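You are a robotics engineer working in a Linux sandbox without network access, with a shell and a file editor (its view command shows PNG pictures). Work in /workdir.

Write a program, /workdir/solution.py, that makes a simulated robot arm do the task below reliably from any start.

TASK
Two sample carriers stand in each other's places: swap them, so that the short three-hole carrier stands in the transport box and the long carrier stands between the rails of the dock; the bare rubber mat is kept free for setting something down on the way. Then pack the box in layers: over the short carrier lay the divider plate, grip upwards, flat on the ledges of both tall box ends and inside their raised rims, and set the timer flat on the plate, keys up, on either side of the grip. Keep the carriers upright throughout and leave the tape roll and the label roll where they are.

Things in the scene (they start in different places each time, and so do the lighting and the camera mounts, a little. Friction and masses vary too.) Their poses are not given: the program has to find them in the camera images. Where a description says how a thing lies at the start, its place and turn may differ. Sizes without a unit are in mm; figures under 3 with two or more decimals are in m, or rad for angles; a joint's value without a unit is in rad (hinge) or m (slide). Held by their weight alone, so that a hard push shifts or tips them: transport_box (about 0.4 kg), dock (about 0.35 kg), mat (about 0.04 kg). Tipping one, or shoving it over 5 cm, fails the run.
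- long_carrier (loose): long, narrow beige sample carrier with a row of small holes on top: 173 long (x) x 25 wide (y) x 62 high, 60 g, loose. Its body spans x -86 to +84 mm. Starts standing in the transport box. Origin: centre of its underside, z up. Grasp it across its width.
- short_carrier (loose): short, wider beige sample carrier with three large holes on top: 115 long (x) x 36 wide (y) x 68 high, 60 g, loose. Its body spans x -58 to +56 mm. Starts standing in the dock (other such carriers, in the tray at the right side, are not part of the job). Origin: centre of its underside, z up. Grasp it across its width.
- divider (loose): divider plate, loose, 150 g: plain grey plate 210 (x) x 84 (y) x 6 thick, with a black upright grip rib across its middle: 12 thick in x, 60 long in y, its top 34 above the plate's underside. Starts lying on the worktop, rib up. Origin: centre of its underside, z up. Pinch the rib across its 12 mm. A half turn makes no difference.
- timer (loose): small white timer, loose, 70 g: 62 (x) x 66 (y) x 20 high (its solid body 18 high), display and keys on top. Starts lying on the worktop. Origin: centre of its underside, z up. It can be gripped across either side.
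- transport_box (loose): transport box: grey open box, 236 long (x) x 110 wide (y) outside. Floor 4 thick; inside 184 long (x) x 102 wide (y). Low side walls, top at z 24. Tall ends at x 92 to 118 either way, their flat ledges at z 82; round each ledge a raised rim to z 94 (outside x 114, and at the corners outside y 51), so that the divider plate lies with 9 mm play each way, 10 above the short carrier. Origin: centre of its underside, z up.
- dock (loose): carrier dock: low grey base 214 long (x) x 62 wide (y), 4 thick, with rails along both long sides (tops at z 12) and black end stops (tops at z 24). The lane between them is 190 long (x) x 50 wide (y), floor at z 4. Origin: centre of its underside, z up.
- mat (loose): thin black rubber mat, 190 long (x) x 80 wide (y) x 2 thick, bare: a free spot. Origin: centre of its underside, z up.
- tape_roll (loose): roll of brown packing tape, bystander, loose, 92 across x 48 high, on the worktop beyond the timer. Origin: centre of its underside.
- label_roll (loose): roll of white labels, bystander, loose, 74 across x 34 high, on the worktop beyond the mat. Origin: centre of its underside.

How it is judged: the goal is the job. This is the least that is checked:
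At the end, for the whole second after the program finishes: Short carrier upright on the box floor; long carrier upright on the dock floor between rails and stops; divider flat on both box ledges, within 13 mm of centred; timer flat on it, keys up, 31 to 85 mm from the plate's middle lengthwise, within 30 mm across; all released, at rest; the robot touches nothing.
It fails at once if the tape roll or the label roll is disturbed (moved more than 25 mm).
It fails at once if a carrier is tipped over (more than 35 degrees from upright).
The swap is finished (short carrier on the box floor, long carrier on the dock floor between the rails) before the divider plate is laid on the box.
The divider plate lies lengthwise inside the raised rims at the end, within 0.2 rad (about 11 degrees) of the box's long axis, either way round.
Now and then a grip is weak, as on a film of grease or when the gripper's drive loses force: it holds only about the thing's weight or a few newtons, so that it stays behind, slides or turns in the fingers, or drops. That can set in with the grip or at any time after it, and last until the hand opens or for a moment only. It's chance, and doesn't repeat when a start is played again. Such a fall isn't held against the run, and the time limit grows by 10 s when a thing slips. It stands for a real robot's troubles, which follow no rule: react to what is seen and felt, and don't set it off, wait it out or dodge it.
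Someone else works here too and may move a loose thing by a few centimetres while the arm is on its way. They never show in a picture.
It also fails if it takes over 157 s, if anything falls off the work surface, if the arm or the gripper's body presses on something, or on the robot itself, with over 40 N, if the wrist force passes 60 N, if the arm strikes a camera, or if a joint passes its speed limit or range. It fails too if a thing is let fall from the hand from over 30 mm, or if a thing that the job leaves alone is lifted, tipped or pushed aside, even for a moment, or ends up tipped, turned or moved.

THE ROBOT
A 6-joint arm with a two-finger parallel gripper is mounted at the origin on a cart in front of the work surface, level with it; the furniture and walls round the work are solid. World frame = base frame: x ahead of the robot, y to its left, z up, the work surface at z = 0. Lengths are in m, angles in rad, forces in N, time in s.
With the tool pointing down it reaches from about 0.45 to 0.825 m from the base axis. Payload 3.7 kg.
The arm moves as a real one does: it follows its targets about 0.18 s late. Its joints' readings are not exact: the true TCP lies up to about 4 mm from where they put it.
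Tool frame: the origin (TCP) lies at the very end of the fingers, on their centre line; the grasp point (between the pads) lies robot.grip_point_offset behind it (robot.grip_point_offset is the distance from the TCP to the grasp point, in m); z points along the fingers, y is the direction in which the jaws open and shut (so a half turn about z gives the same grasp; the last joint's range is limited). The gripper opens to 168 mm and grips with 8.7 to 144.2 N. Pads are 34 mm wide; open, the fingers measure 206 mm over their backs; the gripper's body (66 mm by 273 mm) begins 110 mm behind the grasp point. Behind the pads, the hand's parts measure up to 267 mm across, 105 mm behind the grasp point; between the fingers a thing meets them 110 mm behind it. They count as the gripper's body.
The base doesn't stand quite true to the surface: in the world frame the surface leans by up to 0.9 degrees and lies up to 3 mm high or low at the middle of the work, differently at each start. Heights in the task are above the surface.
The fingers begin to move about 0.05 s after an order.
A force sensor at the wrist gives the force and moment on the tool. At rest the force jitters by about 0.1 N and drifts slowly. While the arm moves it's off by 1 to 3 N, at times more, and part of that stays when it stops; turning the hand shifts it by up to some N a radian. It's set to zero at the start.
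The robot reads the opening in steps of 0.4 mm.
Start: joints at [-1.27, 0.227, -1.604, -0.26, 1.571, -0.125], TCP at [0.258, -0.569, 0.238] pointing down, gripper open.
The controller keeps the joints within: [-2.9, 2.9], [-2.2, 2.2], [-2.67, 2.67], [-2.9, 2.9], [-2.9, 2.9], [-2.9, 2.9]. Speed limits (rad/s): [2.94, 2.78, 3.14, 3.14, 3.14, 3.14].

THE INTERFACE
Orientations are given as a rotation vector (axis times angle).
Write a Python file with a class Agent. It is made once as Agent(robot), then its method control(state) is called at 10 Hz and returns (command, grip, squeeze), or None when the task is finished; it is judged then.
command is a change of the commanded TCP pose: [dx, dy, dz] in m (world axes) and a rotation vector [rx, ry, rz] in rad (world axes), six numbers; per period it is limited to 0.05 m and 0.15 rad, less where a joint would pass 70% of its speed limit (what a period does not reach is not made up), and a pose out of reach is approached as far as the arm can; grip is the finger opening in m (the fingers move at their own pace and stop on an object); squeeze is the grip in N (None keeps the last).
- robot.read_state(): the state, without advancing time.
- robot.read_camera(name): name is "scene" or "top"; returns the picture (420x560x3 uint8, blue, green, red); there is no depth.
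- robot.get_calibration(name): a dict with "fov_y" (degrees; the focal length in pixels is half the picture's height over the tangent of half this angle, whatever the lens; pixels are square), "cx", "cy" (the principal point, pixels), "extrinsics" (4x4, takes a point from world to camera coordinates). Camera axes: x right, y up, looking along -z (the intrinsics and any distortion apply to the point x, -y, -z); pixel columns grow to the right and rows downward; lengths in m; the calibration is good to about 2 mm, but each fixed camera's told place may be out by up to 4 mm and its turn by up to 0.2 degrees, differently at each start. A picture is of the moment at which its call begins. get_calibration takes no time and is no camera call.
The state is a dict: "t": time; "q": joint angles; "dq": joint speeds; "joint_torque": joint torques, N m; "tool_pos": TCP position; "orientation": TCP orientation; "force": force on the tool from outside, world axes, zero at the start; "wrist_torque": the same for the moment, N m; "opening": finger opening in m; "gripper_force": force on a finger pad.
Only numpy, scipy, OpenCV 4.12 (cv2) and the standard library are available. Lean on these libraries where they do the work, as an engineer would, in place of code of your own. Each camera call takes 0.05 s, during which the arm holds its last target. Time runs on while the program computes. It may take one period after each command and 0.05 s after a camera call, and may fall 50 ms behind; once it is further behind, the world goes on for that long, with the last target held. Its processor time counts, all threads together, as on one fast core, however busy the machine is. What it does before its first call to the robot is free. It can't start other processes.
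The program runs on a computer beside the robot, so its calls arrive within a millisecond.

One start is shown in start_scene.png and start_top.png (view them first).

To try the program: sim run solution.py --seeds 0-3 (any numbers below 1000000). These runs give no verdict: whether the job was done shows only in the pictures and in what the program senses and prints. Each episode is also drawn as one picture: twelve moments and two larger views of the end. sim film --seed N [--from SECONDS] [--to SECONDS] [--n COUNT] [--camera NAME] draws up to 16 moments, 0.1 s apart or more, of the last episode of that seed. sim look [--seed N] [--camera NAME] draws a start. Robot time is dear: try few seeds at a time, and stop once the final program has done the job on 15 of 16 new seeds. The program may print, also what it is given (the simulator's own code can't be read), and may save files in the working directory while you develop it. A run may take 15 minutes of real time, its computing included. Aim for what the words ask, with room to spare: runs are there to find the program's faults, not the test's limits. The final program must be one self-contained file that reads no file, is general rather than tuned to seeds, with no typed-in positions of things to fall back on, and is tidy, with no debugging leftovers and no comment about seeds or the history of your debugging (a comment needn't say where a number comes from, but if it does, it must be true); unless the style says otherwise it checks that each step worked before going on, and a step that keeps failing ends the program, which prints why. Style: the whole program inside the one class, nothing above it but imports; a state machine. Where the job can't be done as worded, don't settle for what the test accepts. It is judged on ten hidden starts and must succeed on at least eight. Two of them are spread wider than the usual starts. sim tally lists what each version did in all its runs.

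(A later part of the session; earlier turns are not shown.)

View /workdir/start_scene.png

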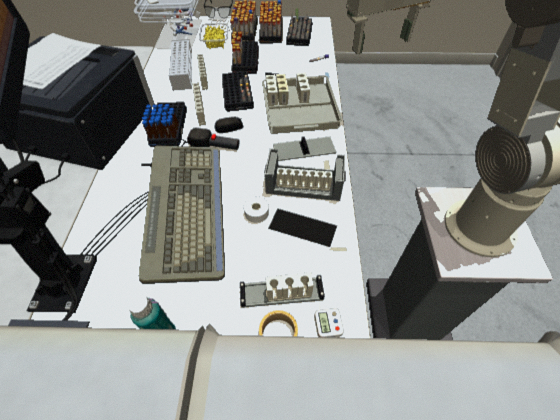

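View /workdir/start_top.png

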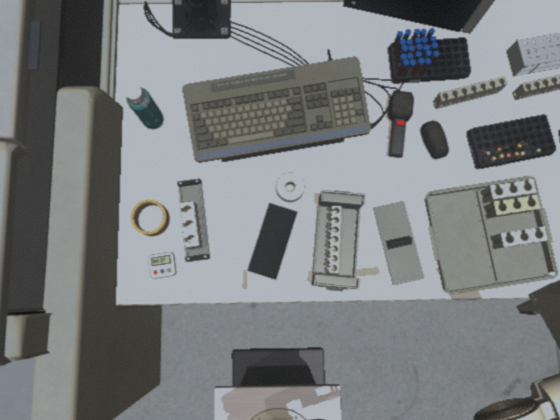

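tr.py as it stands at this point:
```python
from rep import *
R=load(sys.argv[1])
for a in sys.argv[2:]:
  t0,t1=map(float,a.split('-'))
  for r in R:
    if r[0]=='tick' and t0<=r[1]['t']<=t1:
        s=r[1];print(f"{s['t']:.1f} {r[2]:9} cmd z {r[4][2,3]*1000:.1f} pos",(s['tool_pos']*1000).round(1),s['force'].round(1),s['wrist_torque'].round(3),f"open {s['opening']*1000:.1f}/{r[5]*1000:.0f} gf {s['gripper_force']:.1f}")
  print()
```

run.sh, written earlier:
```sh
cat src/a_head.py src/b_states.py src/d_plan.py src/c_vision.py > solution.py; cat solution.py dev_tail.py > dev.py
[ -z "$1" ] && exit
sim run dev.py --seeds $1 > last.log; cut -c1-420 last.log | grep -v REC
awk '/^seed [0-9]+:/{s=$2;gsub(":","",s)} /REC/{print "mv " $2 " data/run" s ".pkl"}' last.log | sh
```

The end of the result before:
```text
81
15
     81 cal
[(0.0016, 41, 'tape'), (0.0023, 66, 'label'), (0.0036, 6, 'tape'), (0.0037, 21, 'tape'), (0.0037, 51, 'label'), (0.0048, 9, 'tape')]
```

```bash
cd /workdir && md5sum solution.py && sim run solution.py --seeds 200-207 | tee f1.log | cut -c1-300
```

```text
3bc5571133d7be70fc191f164e4eb26f  solution.py
seed 200: ran (120.87 s, 7.77 s of it while the program computed)
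  peaks (forces smoothed over 0.04 s; joint_speed as a share of its limit): {'wrist_N': 24.85, 'joint_speed': 0.43}
  printed:
     20.6 s: set the short down on the mat
     30.5 s: slid the long carrier away from the machine
     43.2 s: no firm grip on the long
     64.8 s: set the long down on the dock
     81.4 s: set the short down on the box
     89.4 s: weak grip on the divider, gripping again
     98.6 s: set the divider down on the box
    115.2 s: set the timer down on the divider
    119.2 s: finished
seed 201: ran (93.64 s, 5.44 s of it while the program computed)
  peaks (forces smoothed over 0.04 s; joint_speed as a share of its limit): {'wrist_N': 20.57, 'joint_speed': 0.53}
  printed:
     21.5 s: set the short down on the mat
     39.8 s: set the long down on the dock
     56.0 s: set the short down on the box
     73.1 s: set the divider down on the box
     88.4 s: set the timer down on the divider
     92.0 s: finished
seed 202: ran (89.33 s, 6.22 s of it while the program computed)
  peaks (forces smoothed over 0.04 s; joint_speed as a share of its limit): {'wrist_N': 30.75, 'joint_speed': 0.54}
  printed:
     21.2 s: set the short down on the mat
     39.8 s: set the long down on the dock
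     54.8 s: set the short down on the box
     70.5 s: set the divider down on the box
     85.6 s: set the timer down on the divider
     87.6 s: finished
seed 203: ran (98.84 s, 6.94 s of it while the program computed)
  peaks (forces smoothed over 0.04 s; joint_speed as a share of its limit): {'wrist_N': 25.78, 'joint_speed': 0.54}; upsets: ['divider was moved 23 mm at 5.7 s']
  printed:
     21.2 s: set the short down on the mat
     28.4 s: weak grip on the long, gripping again
     39.3 s: set the long down on the dock
     54.9 s: set the short down on the box
     69.5 s: the divider touched down 8 mm early
     79.1 s: set the divider down on the box
     94.9 s: set the timer down on the divider
     97.2 s: finished
seed 204: ran (99.42 s, 6.52 s of it while the program computed)
  peaks (forces smoothed over 0.04 s; joint_speed as a share of its limit): {'wrist_N': 22.29, 'joint_speed': 0.57}
  printed:
     18.0 s: the grip on the short went weak
     31.0 s: set the short down on the mat
     48.1 s: set the long down on the dock
     64.4 s: set the short down on the box
     80.3 s: set the divider down on the box
     95.3 s: set the timer down on the divider
     97.7 s: finished
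seed 205: ran (106.27 s, 7.57 s of it while the program computed)
  peaks (forces smoothed over 0.04 s; joint_speed as a share of its limit): {'wrist_N': 19.58, 'joint_speed': 0.54}; upsets: ['divider was moved 21 mm at 3.1 s']
  printed:
     24.4 s: set the short down on the mat
     33.8 s: slid the long carrier away from the machine
     51.3 s: set the long down on the dock
     68.0 s: set the short down on the box
     85.7 s: set the divider down on the box
    102.1 s: set the timer down on the divider
    104.6 s: finished
seed 206: ran (92.57 s, 6.77 s of it while the program computed)
  peaks (forces smoothed over 0.04 s; joint_speed as a share of its limit): {'wrist_N': 26.3, 'joint_speed': 0.51}; upsets: ['divider was moved 22 mm at 3.5 s']
  printed:
     24.4 s: set the short down on the mat
     41.8 s: set the long down on the dock
     57.2 s: set the short down on the box
     73.2 s: set the divider down on the box
     88.9 s: set the timer down on the divider
     91.0 s: finished
seed 207: ran (116.2 s, 6.9 s of it while the program computed)
  peaks (forces smoothed over 0.04 s; joint_speed as a share of its limit): {'wrist_N': 18.27, 'joint_speed': 0.59}; upsets: ['divider was moved 16 mm at 2.5 s']
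  printed:
     19.8 s: set the short down on the mat
     29.3 s: slid the long carrier away from the machine
     40.7 s: no firm grip on the long
     59.9 s: set the long down on the dock
     67.4 s: weak grip on the short, gripping again
     77.0 s: set the short down on the box
     94.8 s: set the divider down on the box
    111.7 s: set the timer down on the divider
    114.6 s: finished
seed 200 drawn, picture: /workdir/pics/film_147_200.png
seed 201 drawn, picture: /workdir/pics/film_147_201.png
seed 202 drawn, picture: /workdir/pics/film_147_202.png
seed 203 drawn, picture: /workdir/pics/film_147_203.png
seed 204 drawn, picture: /workdir/pics/film_147_204.png
seed 205 drawn, picture: /workdir/pics/film_147_205.png
seed 206 drawn, picture: /workdir/pics/film_147_206.png
seed 207 drawn, picture: /workdir/pics/film_147_207.png
8 run
```

```bash
cd /workdir && cat > ends.py <<'E'
import sys,glob,cv2,numpy as np,os
ims=[]
for s in sys.argv[1:]:
    f=max(glob.glob(f'pics/film_*_{s}.png'),key=os.path.getmtime); im=cv2.imread(f)[675:]
    t=cv2.resize(im[110:330,110:490],None,fx=1.35,fy=1.35,interpolation=cv2.INTER_CUBIC); sc=im[100:397,780:1020]
    x=np.hstack([t[:297],sc]).copy(); cv2.putText(x,s,(5,20),0,.7,(0,0,255),2); ims.append(x)
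cv2.imwrite('z1.png',np.vstack([np.hstack(ims[k:k+2]) for k in range(0,len(ims),2)]))
E
python3 ends.py 200 201 202 203 204 205 206 207; sim film --seed 200 --from 33 --to 56 --n 16 --camera scene; sim film --seed 207 --from 32 --to 52 --n 16 --camera scene; sim film --seed 203 --from 62 --to 79 --n 16 --camera scene
```

View /workdir/z1.png

```text
picture: /workdir/pics/part_3_200.png
picture: /workdir/pics/part_4_207.png
picture: /workdir/pics/part_5_203.png
```

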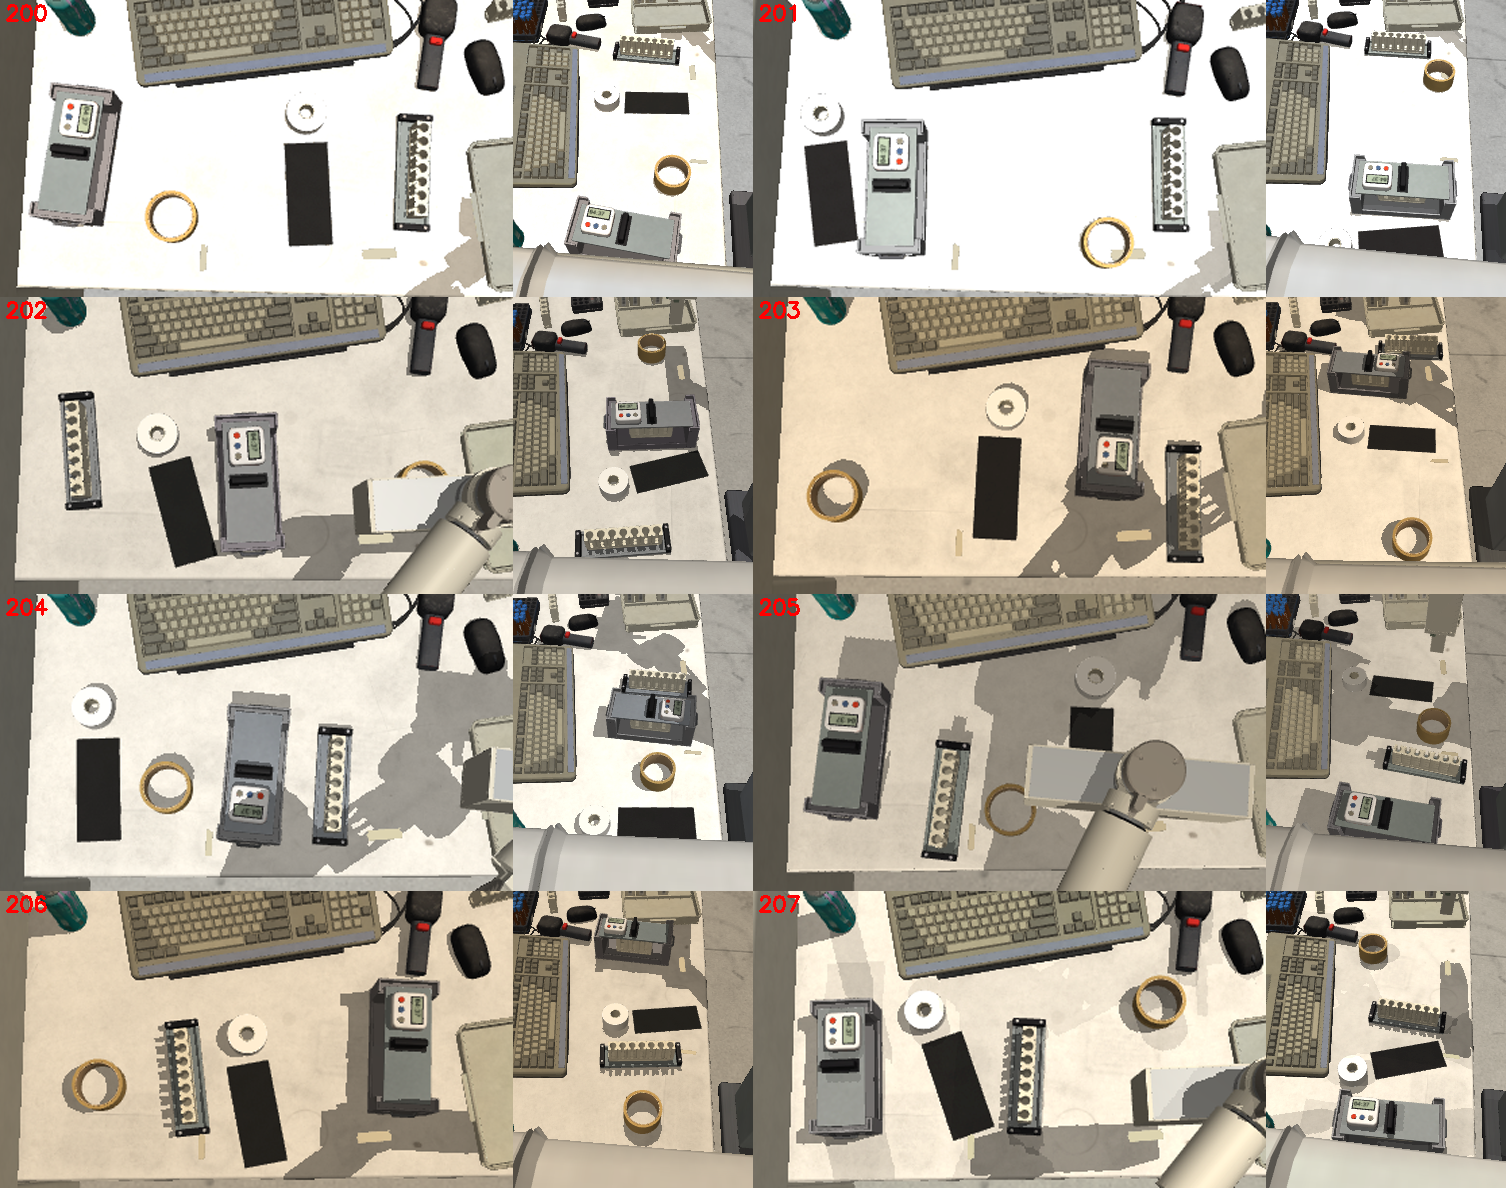

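View /workdir/pics/part_3_200.png

View /workdir/pics/part_5_203.png

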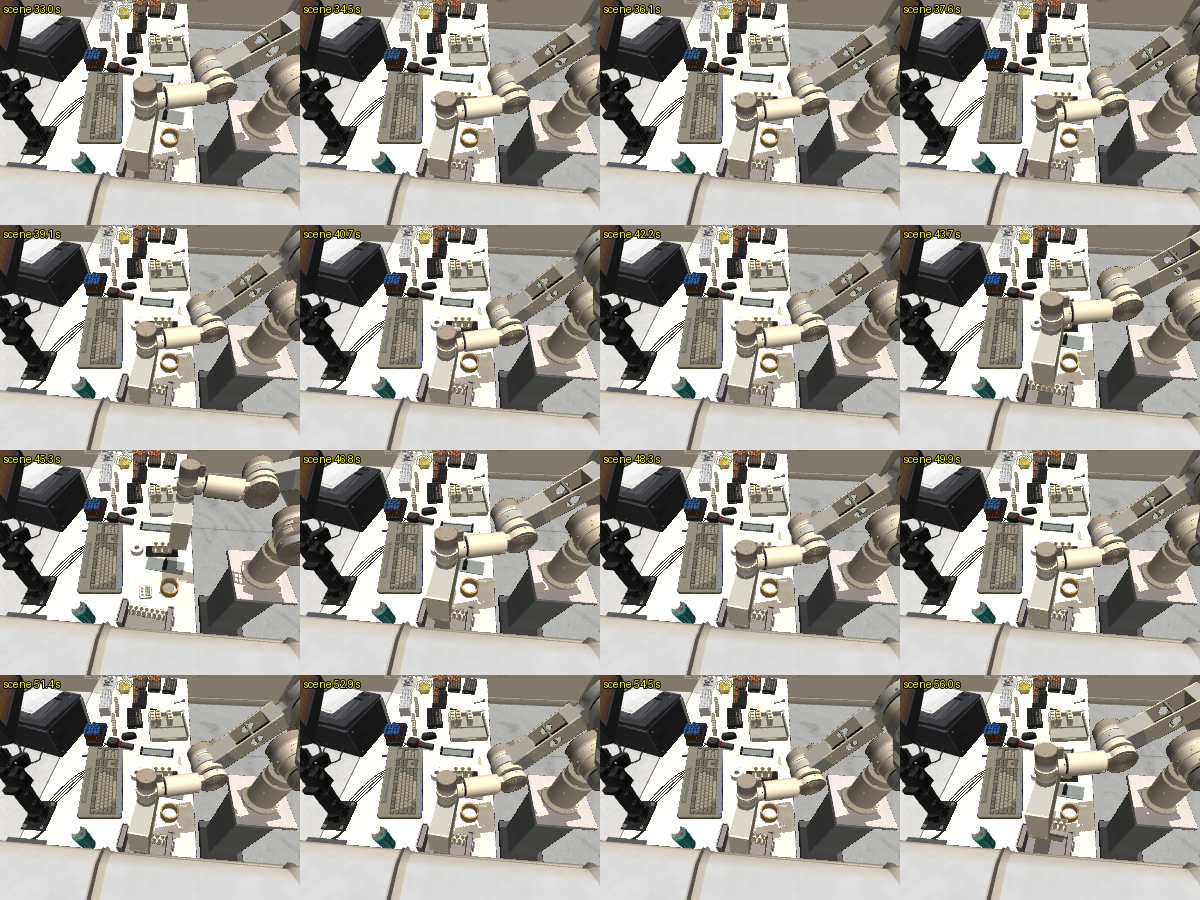

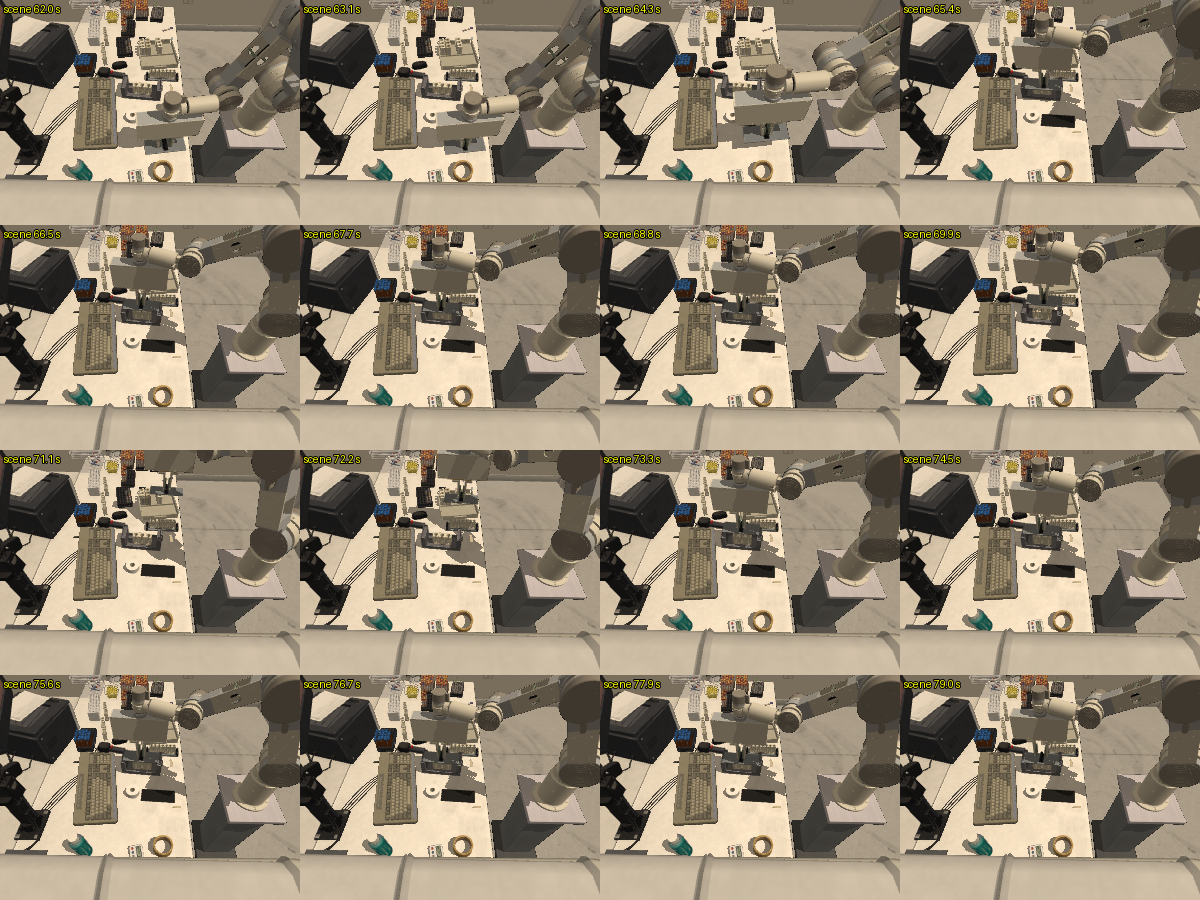

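```bash
cd /workdir && sh run.sh 200,207 | grep -v "cal \["
```

```text
seed 200: ran (104.58 s, 6.28 s of it while the program computed)
  peaks (forces smoothed over 0.04 s; joint_speed as a share of its limit): {'wrist_N': 24.44, 'joint_speed': 0.43}
  printed:
      8.7 grip ('short', 'mat') w 0.036 h 0.036 pitch 0.00 open 0.068 lean 0.00/0.00 cost 0.00/0.01
        19.8 lower touched True dz -0.5
     21.1 s: set the short down on the mat
     30.8 s: slid the long carrier away from the machine
      33.5 grip ('long', 'dock') w 0.025 h 0.032 pitch 0.00 open 0.070 lean 0.10/0.00 cost 1.68/0.00
      skew 0.001102044745185151 0.025432
        49.9 lower touched True dz 1.5
     51.2 s: set the long down on the dock
        53.9 track long ok True old 0.40 new 0.68 ref 0.66 shown 0.84 moved 4.3 [ 1.  -3.9]
      53.9 grip ('short', 'box') w 0.114 h 0.040 pitch 0.00 open 0.146 lean 0.00/0.00 cost 0.00/0.09
        66.4 lower touched True dz -0.2
     67.5 s: set the short down on the box
      69.5 grip ('divider', 'box') w 0.012 h 0.012 pitch 0.00 open 0.044 lean 0.00/0.00 cost 0.00/0.00
        82.2 lower touched True dz -0.0
     83.2 s: set the divider down on the box
      85.1 grip ('timer', 'divider') w 0.062 h 0.006 pitch 0.00 open 0.094 lean 0.00/0.27 cost 0.00/0.97
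        97.2 lower touched True dz 0.2
     99.2 s: set the timer down on the divider
    103.0 s: finished
      end {'long': [1.2, 4.2, 4.0], 'short': [0.3, 3.7, 4.0], 'divider': [1.2, 2.4, 82.0], 'timer': [59.2, 5.3, 6.0]}
seed 207: ran (115.33 s, 7.33 s of it while the program computed)
  peaks (forces smoothed over 0.04 s; joint_speed as a share of its limit): {'wrist_N': 19.27, 'joint_speed': 0.59}; upsets: ['divider was moved 16 mm at 2.6 s']
  printed:
        7.7 track divider ok True old 0.36 new 0.88 ref 0.89 shown 1.95 moved 17.5 [16.5  1.8]
        7.7 track dock ok False old 0.73 new 0.73 ref 0.82 shown 0.83 moved 0.0 [0. 0.]
      7.7 grip ('short', 'mat') w 0.036 h 0.036 pitch 0.00 open 0.068 lean 0.00/0.00 cost 0.00/0.04
        18.3 lower touched True dz -0.0
     19.6 s: set the short down on the mat
     29.1 s: slid the long carrier away from the machine
      31.8 grip ('long', 'dock') w 0.025 h 0.032 pitch 0.00 open 0.063 lean 0.04/0.00 cost 0.72/0.01
     40.3 s: no firm grip on the long
      40.3 step_back
      44.2 grip ('long', 'dock') w 0.025 h 0.032 pitch 0.00 open 0.063 lean 0.04/0.00 cost 0.72/0.01
      skew 0.0010948097450863097 0.025432
        58.3 lower touched True dz 1.4
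        59.6 track dock ok False old 0.72 new 0.72 ref 0.82 shown 0.78 moved 0.0 [0. 0.]
     59.6 s: set the long down on the dock
      61.9 grip ('short', 'box') w 0.114 h 0.040 pitch 0.00 open 0.146 lean 0.00/0.00 cost 0.00/0.11
        74.1 lower touched True dz -0.6
     75.2 s: set the short down on the box
      78.3 grip ('divider', 'box') w 0.012 h 0.012 pitch 0.00 open 0.044 lean 0.00/0.00 cost 0.00/0.15
        92.1 lower touched True dz -2.4
     93.1 s: set the divider down on the box
      96.0 grip ('timer', 'divider') w 0.062 h 0.006 pitch 0.00 open 0.094 lean 0.00/0.24 cost 0.00/0.76
        108.7 lower touched True dz -1.5
    110.8 s: set the timer down on the divider
    113.8 s: finished
      end {'long': [0.6, 1.6, 4.0], 'short': [0.0, 0.0, 4.0], 'divider': [0.0, 0.0, 82.0], 'timer': [59.6, 5.6, 6.0]}
seed 200 drawn, picture: /workdir/pics/film_149_200.png
seed 207 drawn, picture: /workdir/pics/film_149_207.png
2 run
```

```bash
cd /workdir && python3 tr.py 207 35.8-39.5; python3 tr.py 207 48.5-51
```

```text
35.8 grip      cmd z 59.9 pos [560.3 266.7  61.8] [-0.3  0.2 -0.6] [-0.13   0.006 -0.005] open 62.5/63 gf 0.0
35.9 grip      cmd z 55.9 pos [560.3 266.7  61.3] [-0.4 -0.1 -0.4] [-0.148  0.017  0.007] open 62.5/63 gf 0.0
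36.0 grip      cmd z 51.9 pos [560.5 266.8  60.7] [-0.7  0.2  0.3] [-0.133  0.024  0.003] open 62.5/63 gf 0.0
36.1 grip      cmd z 47.9 pos [560.7 266.9  58.9] [-0.8  0.6  0.3] [-0.121  0.001  0.012] open 62.5/63 gf 0.0
36.2 grip      cmd z 43.9 pos [560.4 266.8  55. ] [-0.2  0.4 -0.1] [-0.133  0.011  0.001] open 62.5/63 gf 0.0
36.3 grip      cmd z 39.9 pos [560.1 266.7  50.6] [-1.   0.4  0.1] [-0.142  0.036  0.001] open 62.5/63 gf 0.0
36.4 grip      cmd z 36.2 pos [560.1 266.7  46.6] [-1.  -0.1 -0.2] [-0.132  0.009  0.005] open 62.5/63 gf 0.0
36.5 grip      cmd z 36.2 pos [560.2 266.8  42.8] [-0.5  0.4 -0.8] [-0.125  0.001 -0.009] open 62.5/63 gf 0.0
36.6 grip      cmd z 36.2 pos [560.1 266.7  39.1] [-0.5  0.9 -1.1] [-0.131  0.001  0.011] open 62.5/63 gf 0.0
36.7 grip      cmd z 36.2 pos [559.7 266.6  36.8] [-0.2  0.2 -1.2] [-0.132  0.015  0.007] open 62.5/58 gf 0.0
36.8 grip      cmd z 36.2 pos [560.1 266.7  36.7] [-0.1 -0.2 -0.5] [-0.142 -0.002  0.007] open 59.8/53 gf 0.0
36.9 grip      cmd z 36.2 pos [560.3 266.8  36.9] [-0.4 -0.1 -0.4] [-0.147  0.019  0.006] open 55.0/48 gf 0.0
37.0 grip      cmd z 36.2 pos [560.4 266.8  36.9] [-0.  -0.  -0.6] [-0.139  0.     0.001] open 50.1/43 gf 0.0
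37.1 grip      cmd z 36.2 pos [560.4 266.8  36.9] [-0.1 -0.  -0.6] [-0.139  0.003  0.005] open 45.3/38 gf 0.0
37.2 grip      cmd z 36.2 pos [560.4 266.8  37. ] [ 0.  -0.  -0.6] [-0.156  0.006  0.005] open 40.0/33 gf 0.0
37.3 grip      cmd z 36.2 pos [560.4 266.8  37. ] [-0.3 -0.  -0.5] [-0.151 -0.004  0.01 ] open 35.2/28 gf 0.0
37.4 grip      cmd z 36.2 pos [560.4 266.8  37. ] [-0.  -0.1 -0.6] [-0.141  0.     0.01 ] open 30.3/23 gf 0.0
37.5 grip      cmd z 36.2 pos [560.4 266.8  37. ] [-1.1 -1.4  3.4] [-0.505  0.249  0.002] open 25.4/18 gf 13.3
37.6 grip      cmd z 36.2 pos [560.5 266.9  37. ] [-0.2 -0.   1.7] [-0.17   0.066 -0.003] open 25.4/13 gf 12.7
37.7 grip      cmd z 36.2 pos [560.5 266.9  37. ] [-0.2  0.1  2.4] [-0.151  0.093  0.008] open 25.4/0 gf 12.7
37.8 grip      cmd z 36.2 pos [560.5 266.9  37. ] [-0.9  0.1  3.1] [-0.134  0.198  0.005] open 25.4/0 gf 12.7
37.9 grip      cmd z 36.2 pos [560.2 266.8  36.6] [-0.   0.2 -0.3] [-0.09  -0.021  0.007] open 25.1/32 gf 5.0
38.0 grip      cmd z 36.2 pos [560.2 266.8  36.5] [ 0.1  0.2 -0.6] [-0.111 -0.006  0.009] open 28.0/32 gf 0.1
38.1 grip      cmd z 36.6 pos [560.2 266.8  36.5] [-0.1  0.1 -0.5] [-0.14   0.004  0.008] open 31.0/32 gf 0.0
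38.2 grip      cmd z 37.7 pos [560.2 266.8  36.5] [-0.1  0.2 -0.5] [-0.141  0.004 -0.   ] open 31.4/32 gf 0.0
38.3 grip      cmd z 39.4 pos [560.1 266.8  36.5] [-0.1  0.2 -0.4] [-0.134 -0.018  0.002] open 31.4/32 gf 0.0
38.4 grip      cmd z 41.7 pos [559.6 266.6  36.4] [-0.1 -0.2 -0.8] [-0.153 -0.002 -0.01 ] open 31.4/32 gf 0.0
38.5 grip      cmd z 44.3 pos [559.3 266.5  37.7] [ 0.2 -0.2 -1.1] [-0.132 -0.014 -0.005] open 31.4/32 gf 0.0
38.6 grip      cmd z 47.3 pos [559.3 266.5  39.8] [-0.2 -0.1 -1.2] [-0.139  0.011  0.001] open 31.4/32 gf 0.0
38.7 grip      cmd z 50.4 pos [559.7 266.6  42.8] [-0.3  0.1 -0.3] [-0.132 -0.006  0.005] open 31.4/32 gf 0.0
38.8 grip      cmd z 53.7 pos [560.1 266.7  45.8] [-0.5  0.5 -0.6] [-0.128  0.002  0.013] open 31.4/32 gf 0.0
38.9 grip      cmd z 56.9 pos [560.2 266.8  48.9] [-0.7 -0.1 -0.6] [-0.141  0.014  0.011] open 31.4/32 gf 0.0
39.0 grip      cmd z 60.1 pos [560.2 266.8  52.1] [-0.3  0.3 -0.9] [-0.136  0.013  0.01 ] open 31.4/32 gf 0.0
39.1 grip      cmd z 63.1 pos [560.3 266.8  55.4] [-0.3 -0.2 -0.6] [-0.14   0.014  0.005] open 31.4/32 gf 0.0
39.2 grip      cmd z 65.7 pos [560.3 266.8  58.6] [-0.6  0.  -0.4] [-0.14   0.016  0.009] open 31.4/32 gf 0.0
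39.3 grip      cmd z 68.0 pos [560.3 266.8  61.7] [-0.2  0.2 -0.2] [-0.14  -0.     0.001] open 31.4/32 gf 0.0
39.4 grip      cmd z 69.7 pos [560.4 266.8  64.5] [-0.5  0.1 -0. ] [-0.142  0.007  0.004] open 31.4/32 gf 0.0

48.6 grip      cmd z 47.9 pos [560.8 268.1  58.9] [-0.2 -0.1  0.5] [-0.133 -0.002 -0.001] open 62.5/63 gf 0.0
48.7 grip      cmd z 43.9 pos [560.5 268.   55. ] [-0.5  0.1 -0.8] [-0.13   0.025  0.01 ] open 62.5/63 gf 0.0
48.8 grip      cmd z 39.9 pos [560.2 267.9  50.6] [-0.2  0.5 -0.1] [-0.136  0.01   0.   ] open 62.5/63 gf 0.0
48.9 grip      cmd z 36.2 pos [560.1 267.9  46.6] [-0.1  0.2 -0.6] [-0.133  0.017 -0.006] open 62.5/63 gf 0.0
49.0 grip      cmd z 36.2 pos [560.2 267.9  42.8] [-0.2  0.4  0.1] [-0.12   0.002 -0.003] open 62.5/63 gf 0.0
49.1 grip      cmd z 36.2 pos [560.1 267.9  39.1] [-0.6  0.  -0.9] [-0.129 -0.002  0.004] open 62.5/63 gf 0.0
49.2 grip      cmd z 36.2 pos [559.8 267.8  36.8] [-0.2  0.1 -1. ] [-0.136  0.024  0.001] open 62.5/58 gf 0.0
49.3 grip      cmd z 36.2 pos [560.1 267.9  36.7] [-0.3  0.1 -0. ] [-0.136 -0.01   0.008] open 59.8/53 gf 0.0
49.4 grip      cmd z 36.2 pos [560.4 268.   36.9] [-0.  -0.1 -0.2] [-0.135  0.013  0.007] open 55.0/48 gf 0.0
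49.5 grip      cmd z 36.2 pos [560.4 268.   36.9] [-0.  -0.  -0.1] [-0.141  0.004  0.007] open 50.1/43 gf 0.0
49.6 grip      cmd z 36.2 pos [560.4 268.   36.9] [-0.   0.2 -0. ] [-0.152  0.004  0.007] open 45.3/38 gf 0.0
49.7 grip      cmd z 36.2 pos [560.4 268.   37. ] [-0. -0. -0.] [-0.131  0.009  0.007] open 40.0/33 gf 0.0
49.8 grip      cmd z 36.2 pos [560.4 268.   37. ] [-0.1  0.1 -0. ] [-0.14   0.012  0.002] open 35.2/28 gf 0.0
49.9 grip      cmd z 36.2 pos [560.4 268.   37. ] [0.  0.1 0. ] [-0.135 -0.006  0.003] open 30.3/23 gf 0.0
50.0 grip      cmd z 36.2 pos [560.5 268.   37. ] [-0.7 -1.8  3.9] [-0.579  0.204  0.006] open 25.4/18 gf 13.4
50.1 grip      cmd z 36.2 pos [560.5 268.   37. ] [-0.1  0.1  2.1] [-0.172  0.051 -0.006] open 25.4/13 gf 12.7
50.2 grip      cmd z 36.2 pos [560.5 268.   37. ] [-0.   0.   2.9] [-0.138  0.062 -0.014] open 25.4/0 gf 12.7
50.3 grip      cmd z 36.2 pos [560.5 268.   37. ] [-0.6  0.1  3.6] [-0.124  0.192  0.003] open 25.4/0 gf 12.7
50.4 carry     cmd z 41.1 pos [560.5 268.   37. ] [-0.9  0.3  4.8] [-0.083  0.234  0.005] open 25.4/0 gf 12.7
50.5 carry     cmd z 54.2 pos [560.5 268.   37. ] [1.  0.7 3.8] [-0.023 -0.24  -0.006] open 25.4/0 gf 12.7
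50.6 carry     cmd z 72.6 pos [558.7 267.5  37.5] [-0.3 -0.2 -2.5] [-0.151 -0.019  0.003] open 25.4/0 gf 12.7
50.7 carry     cmd z 93.8 pos [557.4 267.1  44.4] [-0.5 -0.3 -3.6] [-0.176  0.031  0.004] open 25.4/0 gf 12.7
50.8 carry     cmd z 115.0 pos [558.5 267.4  60.1] [ 0.7  0.2 -1.5] [-0.14  -0.025  0.01 ] open 25.4/0 gf 12.7
50.9 carry     cmd z 133.4 pos [559.5 267.7  79.7] [ 0.4  0.2 -0.7] [-0.141 -0.005  0.006] open 25.4/0 gf 12.7
51.0 carry     cmd z 146.5 pos [560.2 267.9 100.9] [ 0.2  0.6 -1.2] [-0.141  0.007  0.009] open 25.4/0 gf 12.7
```

```bash
cd /workdir && md5sum solution.py && sim run solution.py --seeds 208-215 | tee f2.log | cut -c1-300; python3 ends.py 208 209 210 211 212 213 214 215
```

View /workdir/z1.png

```text
3bc5571133d7be70fc191f164e4eb26f  solution.py
seed 208: ran (100.7 s, 6.9 s of it while the program computed)
  peaks (forces smoothed over 0.04 s; joint_speed as a share of its limit): {'wrist_N': 18.24, 'joint_speed': 0.56}
  printed:
     22.0 s: set the short down on the mat
     30.1 s: weak grip on the long, gripping again
     40.7 s: set the long down on the dock
     57.9 s: set the short down on the box
     75.4 s: set the divider down on the box
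     89.7 s: the timer touched down 6 mm early
     96.9 s: set the timer down on the divider
     99.1 s: finished
seed 209: ran (91.02 s, 5.42 s of it while the program computed)
  peaks (forces smoothed over 0.04 s; joint_speed as a share of its limit): {'wrist_N': 22.72, 'joint_speed': 0.5}
  printed:
     20.9 s: set the short down on the mat
     40.1 s: set the long down on the dock
     56.0 s: set the short down on the box
     72.9 s: set the divider down on the box
     87.5 s: set the timer down on the divider
     89.4 s: finished
seed 210: ran (90.51 s, 5.71 s of it while the program computed)
  peaks (forces smoothed over 0.04 s; joint_speed as a share of its limit): {'wrist_N': 26.62, 'joint_speed': 0.57}; upsets: ['divider was moved 23 mm at 4.9 s']
  printed:
     20.7 s: set the short down on the mat
     40.6 s: set the long down on the dock
     56.3 s: set the short down on the box
     72.5 s: set the divider down on the box
     86.9 s: set the timer down on the divider
     88.9 s: finished
seed 211: ran (90.68 s, 5.38 s of it while the program computed)
  peaks (forces smoothed over 0.04 s; joint_speed as a share of its limit): {'wrist_N': 12.73, 'joint_speed': 0.52}; upsets: ['divider was moved 22 mm at 5.0 s']
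  printed:
     20.9 s: set the short down on the mat
     38.5 s: set the long down on the dock
     46.2 s: weak grip on the short, gripping again
     56.8 s: set the short down on the box
     72.2 s: set the divider down on the box
     86.9 s: set the timer down on the divider
     89.0 s: finished
seed 212: ran (107.5 s, 6.9 s of it while the program computed)
  peaks (forces smoothed over 0.04 s; joint_speed as a share of its limit): {'wrist_N': 27.59, 'joint_speed': 0.43}
  printed:
     20.6 s: set the short down on the mat
     30.0 s: slid the long carrier away from the machine
     49.6 s: set the long down on the dock
     66.4 s: set the short down on the box
     83.7 s: set the divider down on the box
    101.8 s: set the timer down on the divider
    105.8 s: finished
seed 213: ran (89.91 s, 5.21 s of it while the program computed)
  peaks (forces smoothed over 0.04 s; joint_speed as a share of its limit): {'wrist_N': 15.75, 'joint_speed': 0.47}
  printed:
     21.7 s: set the short down on the mat
     39.2 s: set the long down on the dock
     56.3 s: set the short down on the box
     71.7 s: set the divider down on the box
     86.3 s: set the timer down on the divider
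     88.3 s: finished
seed 214: ran (89.38 s, 5.18 s of it while the program computed)
  peaks (forces smoothed over 0.04 s; joint_speed as a share of its limit): {'wrist_N': 24.92, 'joint_speed': 0.33}; upsets: ['divider was moved 24 mm at 16.0 s']
  printed:
     21.3 s: set the short down on the mat
     37.8 s: set the long down on the dock
     54.1 s: set the short down on the box
     70.9 s: set the divider down on the box
     85.5 s: set the timer down on the divider
     87.8 s: finished
seed 215: ran (86.92 s, 5.32 s of it while the program computed)
  peaks (forces smoothed over 0.04 s; joint_speed as a share of its limit): {'wrist_N': 21.31, 'joint_speed': 0.41}; upsets: ['divider was moved 25 mm at 2.6 s']
  printed:
     20.1 s: set the short down on the mat
     37.7 s: set the long down on the dock
     52.8 s: set the short down on the box
     68.5 s: set the divider down on the box
     83.3 s: set the timer down on the divider
     85.3 s: finished
seed 208 drawn, picture: /workdir/pics/film_157_208.png
seed 209 drawn, picture: /workdir/pics/film_157_209.png
seed 210 drawn, picture: /workdir/pics/film_157_210.png
seed 211 drawn, picture: /workdir/pics/film_157_211.png
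seed 212 drawn, picture: /workdir/pics/film_157_212.png
seed 213 drawn, picture: /workdir/pics/film_157_213.png
seed 214 drawn, picture: /workdir/pics/film_157_214.png
seed 215 drawn, picture: /workdir/pics/film_157_215.png
8 run
```

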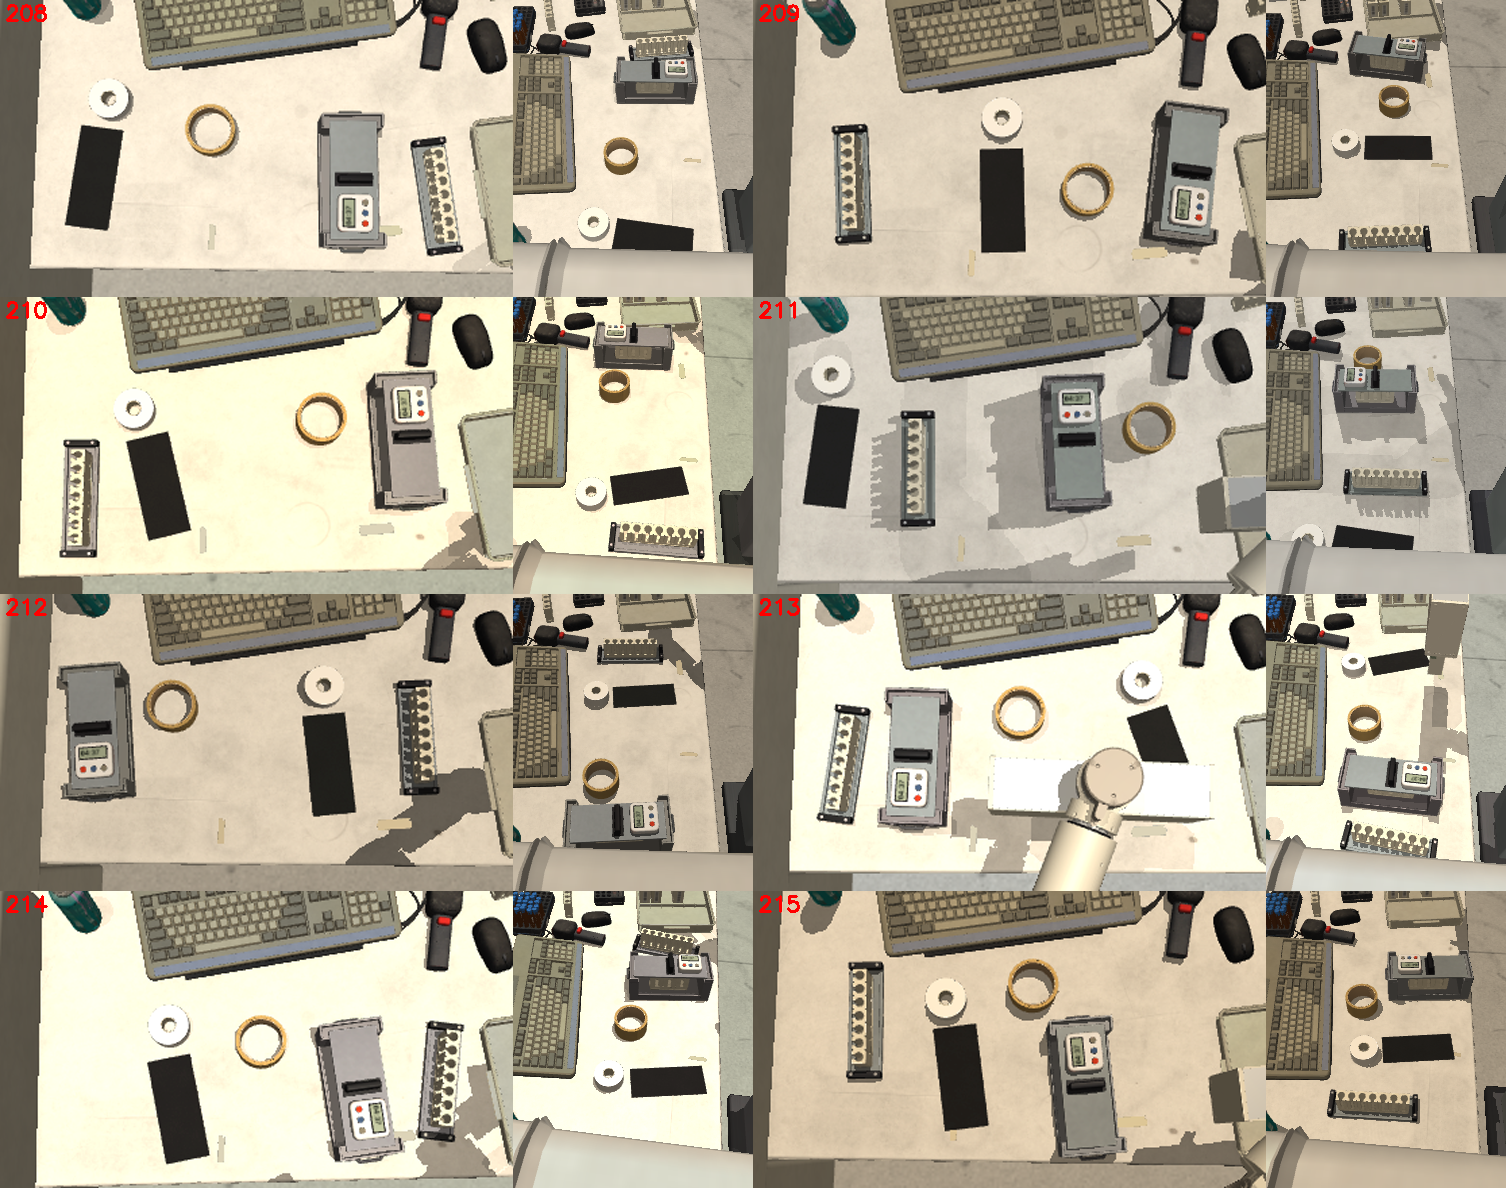

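```bash
cd /workdir && cat > chk.py <<'E'
import glob,cv2,numpy as np,os,re,subprocess
log=open('f1.log').read()+open('f2.log').read()
rows=[]
for s in range(200,216):
    blk=log.split(f'seed {s}: ran')[1].split('\nseed ')[0]
    t=float(re.search(r'([\d.]+) s: set the short down on the box',blk).group(1)); te=float(re.search(r'([\d.]+) s: finished',blk).group(1))
    f=max(glob.glob(f'pics/film_*_{s}.png'),key=os.path.getmtime); im=cv2.imread(f)
    a=im[0:225,0:300];b=im[450:675,900:1200];c=im[450:675,0:300]
    x=np.hstack([cv2.resize(p[35:200,95:205],None,fx=1.6,fy=1.6,interpolation=cv2.INTER_CUBIC) for p in(c,cv2.addWeighted(a,.5,b,.5,0))]).copy()
    cv2.putText(x,str(s),(3,15),0,.5,(0,0,255),2);rows.append(x)
cv2.imwrite('z1.png',np.vstack([np.hstack(rows[k:k+4]) for k in range(0,16,4)]))
o=[]
for s in (208,203):
    im=cv2.imread(max(glob.glob(f'pics/film_*_{s}.png'),key=os.path.getmtime))[675:]
    o.append(np.hstack([cv2.resize(p,(600,600),interpolation=cv2.INTER_CUBIC) for p in (im[160:310,300:450],im[100:250,865:1015])]))
cv2.imwrite('z2.png',np.vstack(o))
E
python3 chk.py; sim tally | tail -30 | cut -c1-260
```

View /workdir/z1.png

View /workdir/z2.png

```text
versions 1-7: 41 runs
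version 8, probe4.py: 4 runs, on seeds 3,5,9,13; peak wrist force 51 N, highest fall 0 mm, largest shift of a thing to be left alone 1 mm
version 9, probe4.py: 4 runs, on seeds 5,9,12-13; peak wrist force 11 N, highest fall 0 mm, largest shift of a thing to be left alone 0 mm
version 10, dev.py: 4 runs, on seeds 9-10,12-13; peak wrist force 24 N, highest fall 2 mm, largest shift of a thing to be left alone 0 mm
version 11, dev.py: 8 runs, on seeds 100-107; peak wrist force 26 N, highest fall 0 mm, largest shift of a thing to be left alone 0 mm
version 12, probe.py: 64 runs, on seeds 16-79; peak wrist force 0 N, highest fall 0 mm, largest shift of a thing to be left alone 0 mm
version 13, inj.py: 2 runs, on seeds 3,22; peak wrist force 28 N, highest fall 10 mm, largest shift of a thing to be left alone 2 mm
version 14, inj2.py: 1 runs, on seeds 57; peak wrist force 23 N, highest fall 0 mm, largest shift of a thing to be left alone 0 mm
version 15, dev.py: 3 runs, on seeds 23,65,79; peak wrist force 30 N, highest fall 2 mm, largest shift of a thing to be left alone 0 mm
version 16, dev.py: 4 runs, on seeds 23,43,71,78; peak wrist force 21 N, highest fall 3 mm, largest shift of a thing to be left alone 0 mm
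version 17, dev.py: 4 runs, on seeds 23,43,71,78; peak wrist force 22 N, highest fall 2 mm, largest shift of a thing to be left alone 0 mm
version 18, solution.py as it stands: 16 runs, on seeds 200-215; peak wrist force 31 N, highest fall 3 mm, largest shift of a thing to be left alone 0 mm
version 19, dev.py: 2 runs, on seeds 200,207; peak wrist force 24 N, highest fall 2 mm, largest shift of a thing to be left alone 0 mm
```

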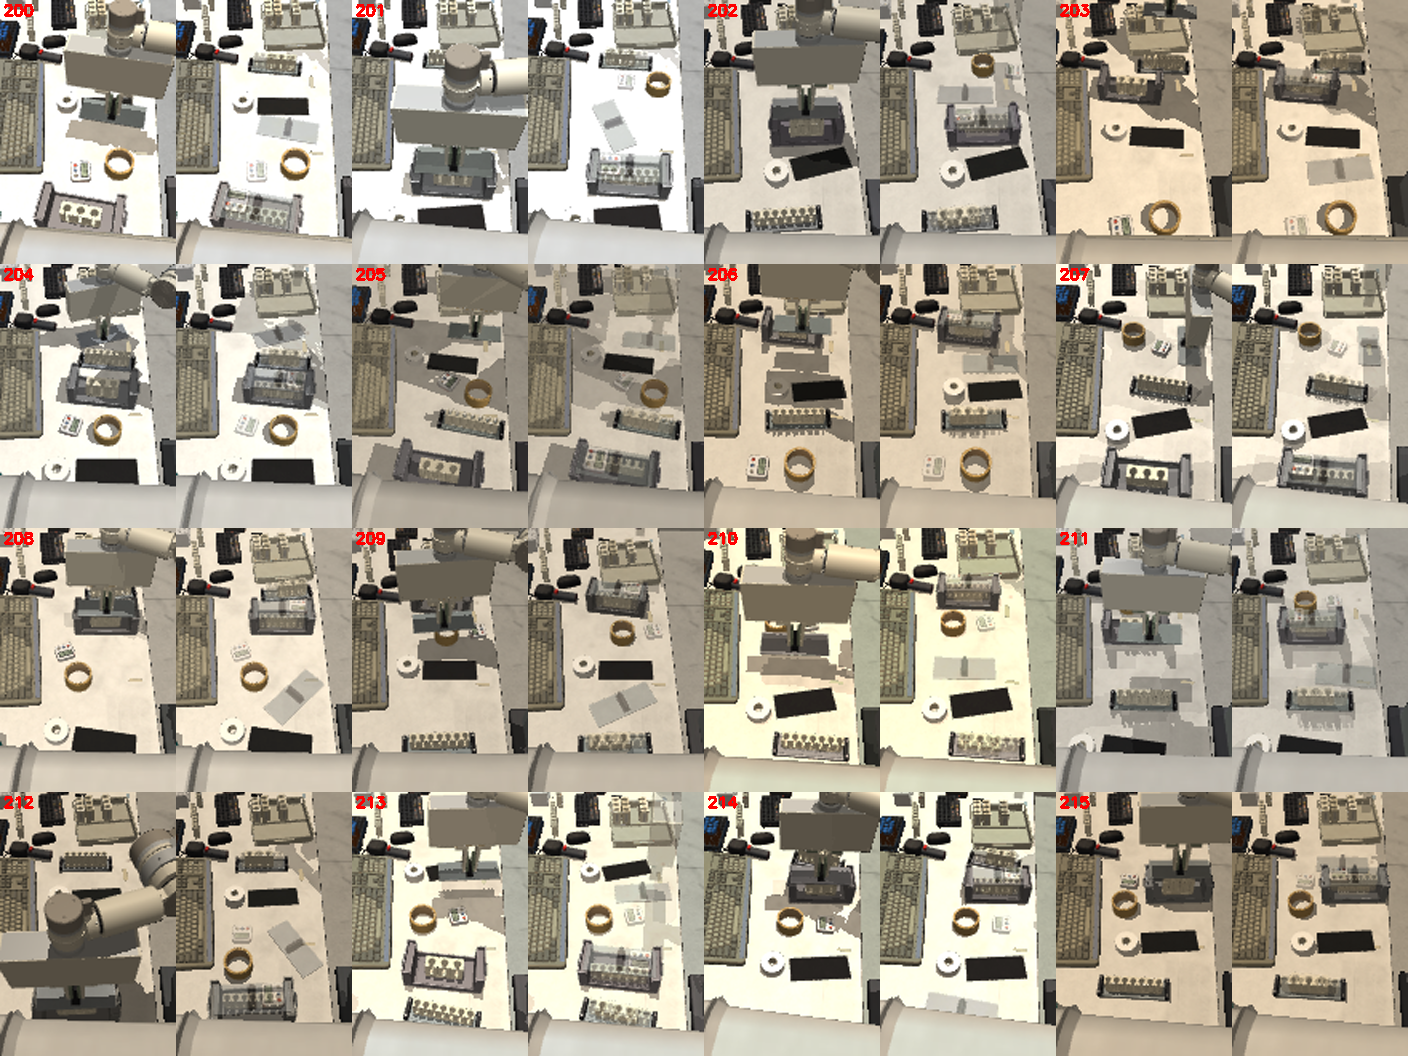

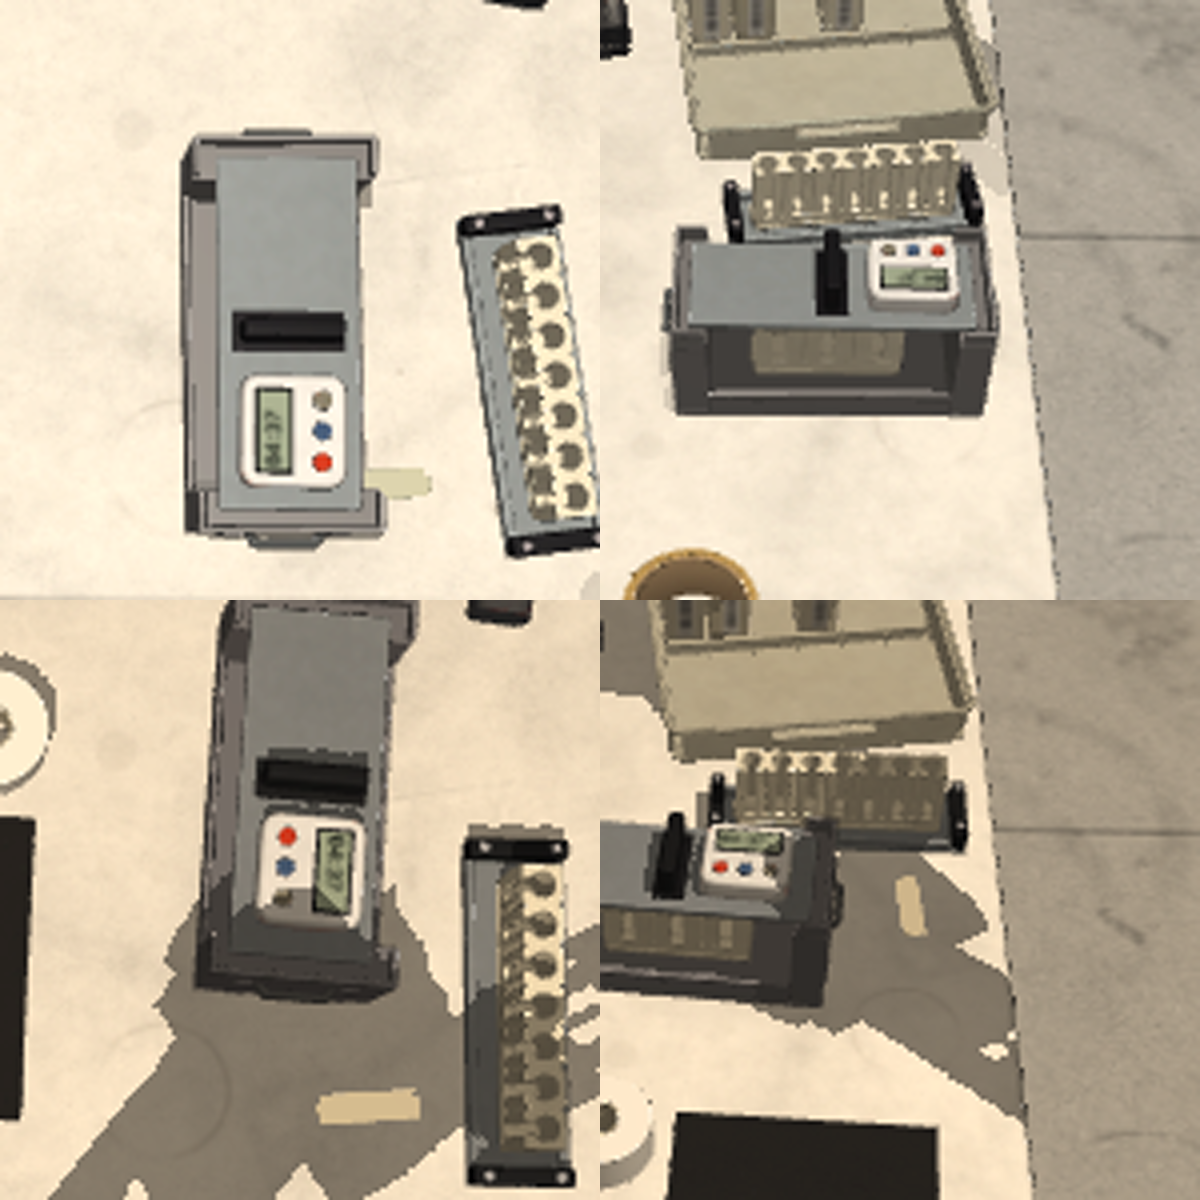

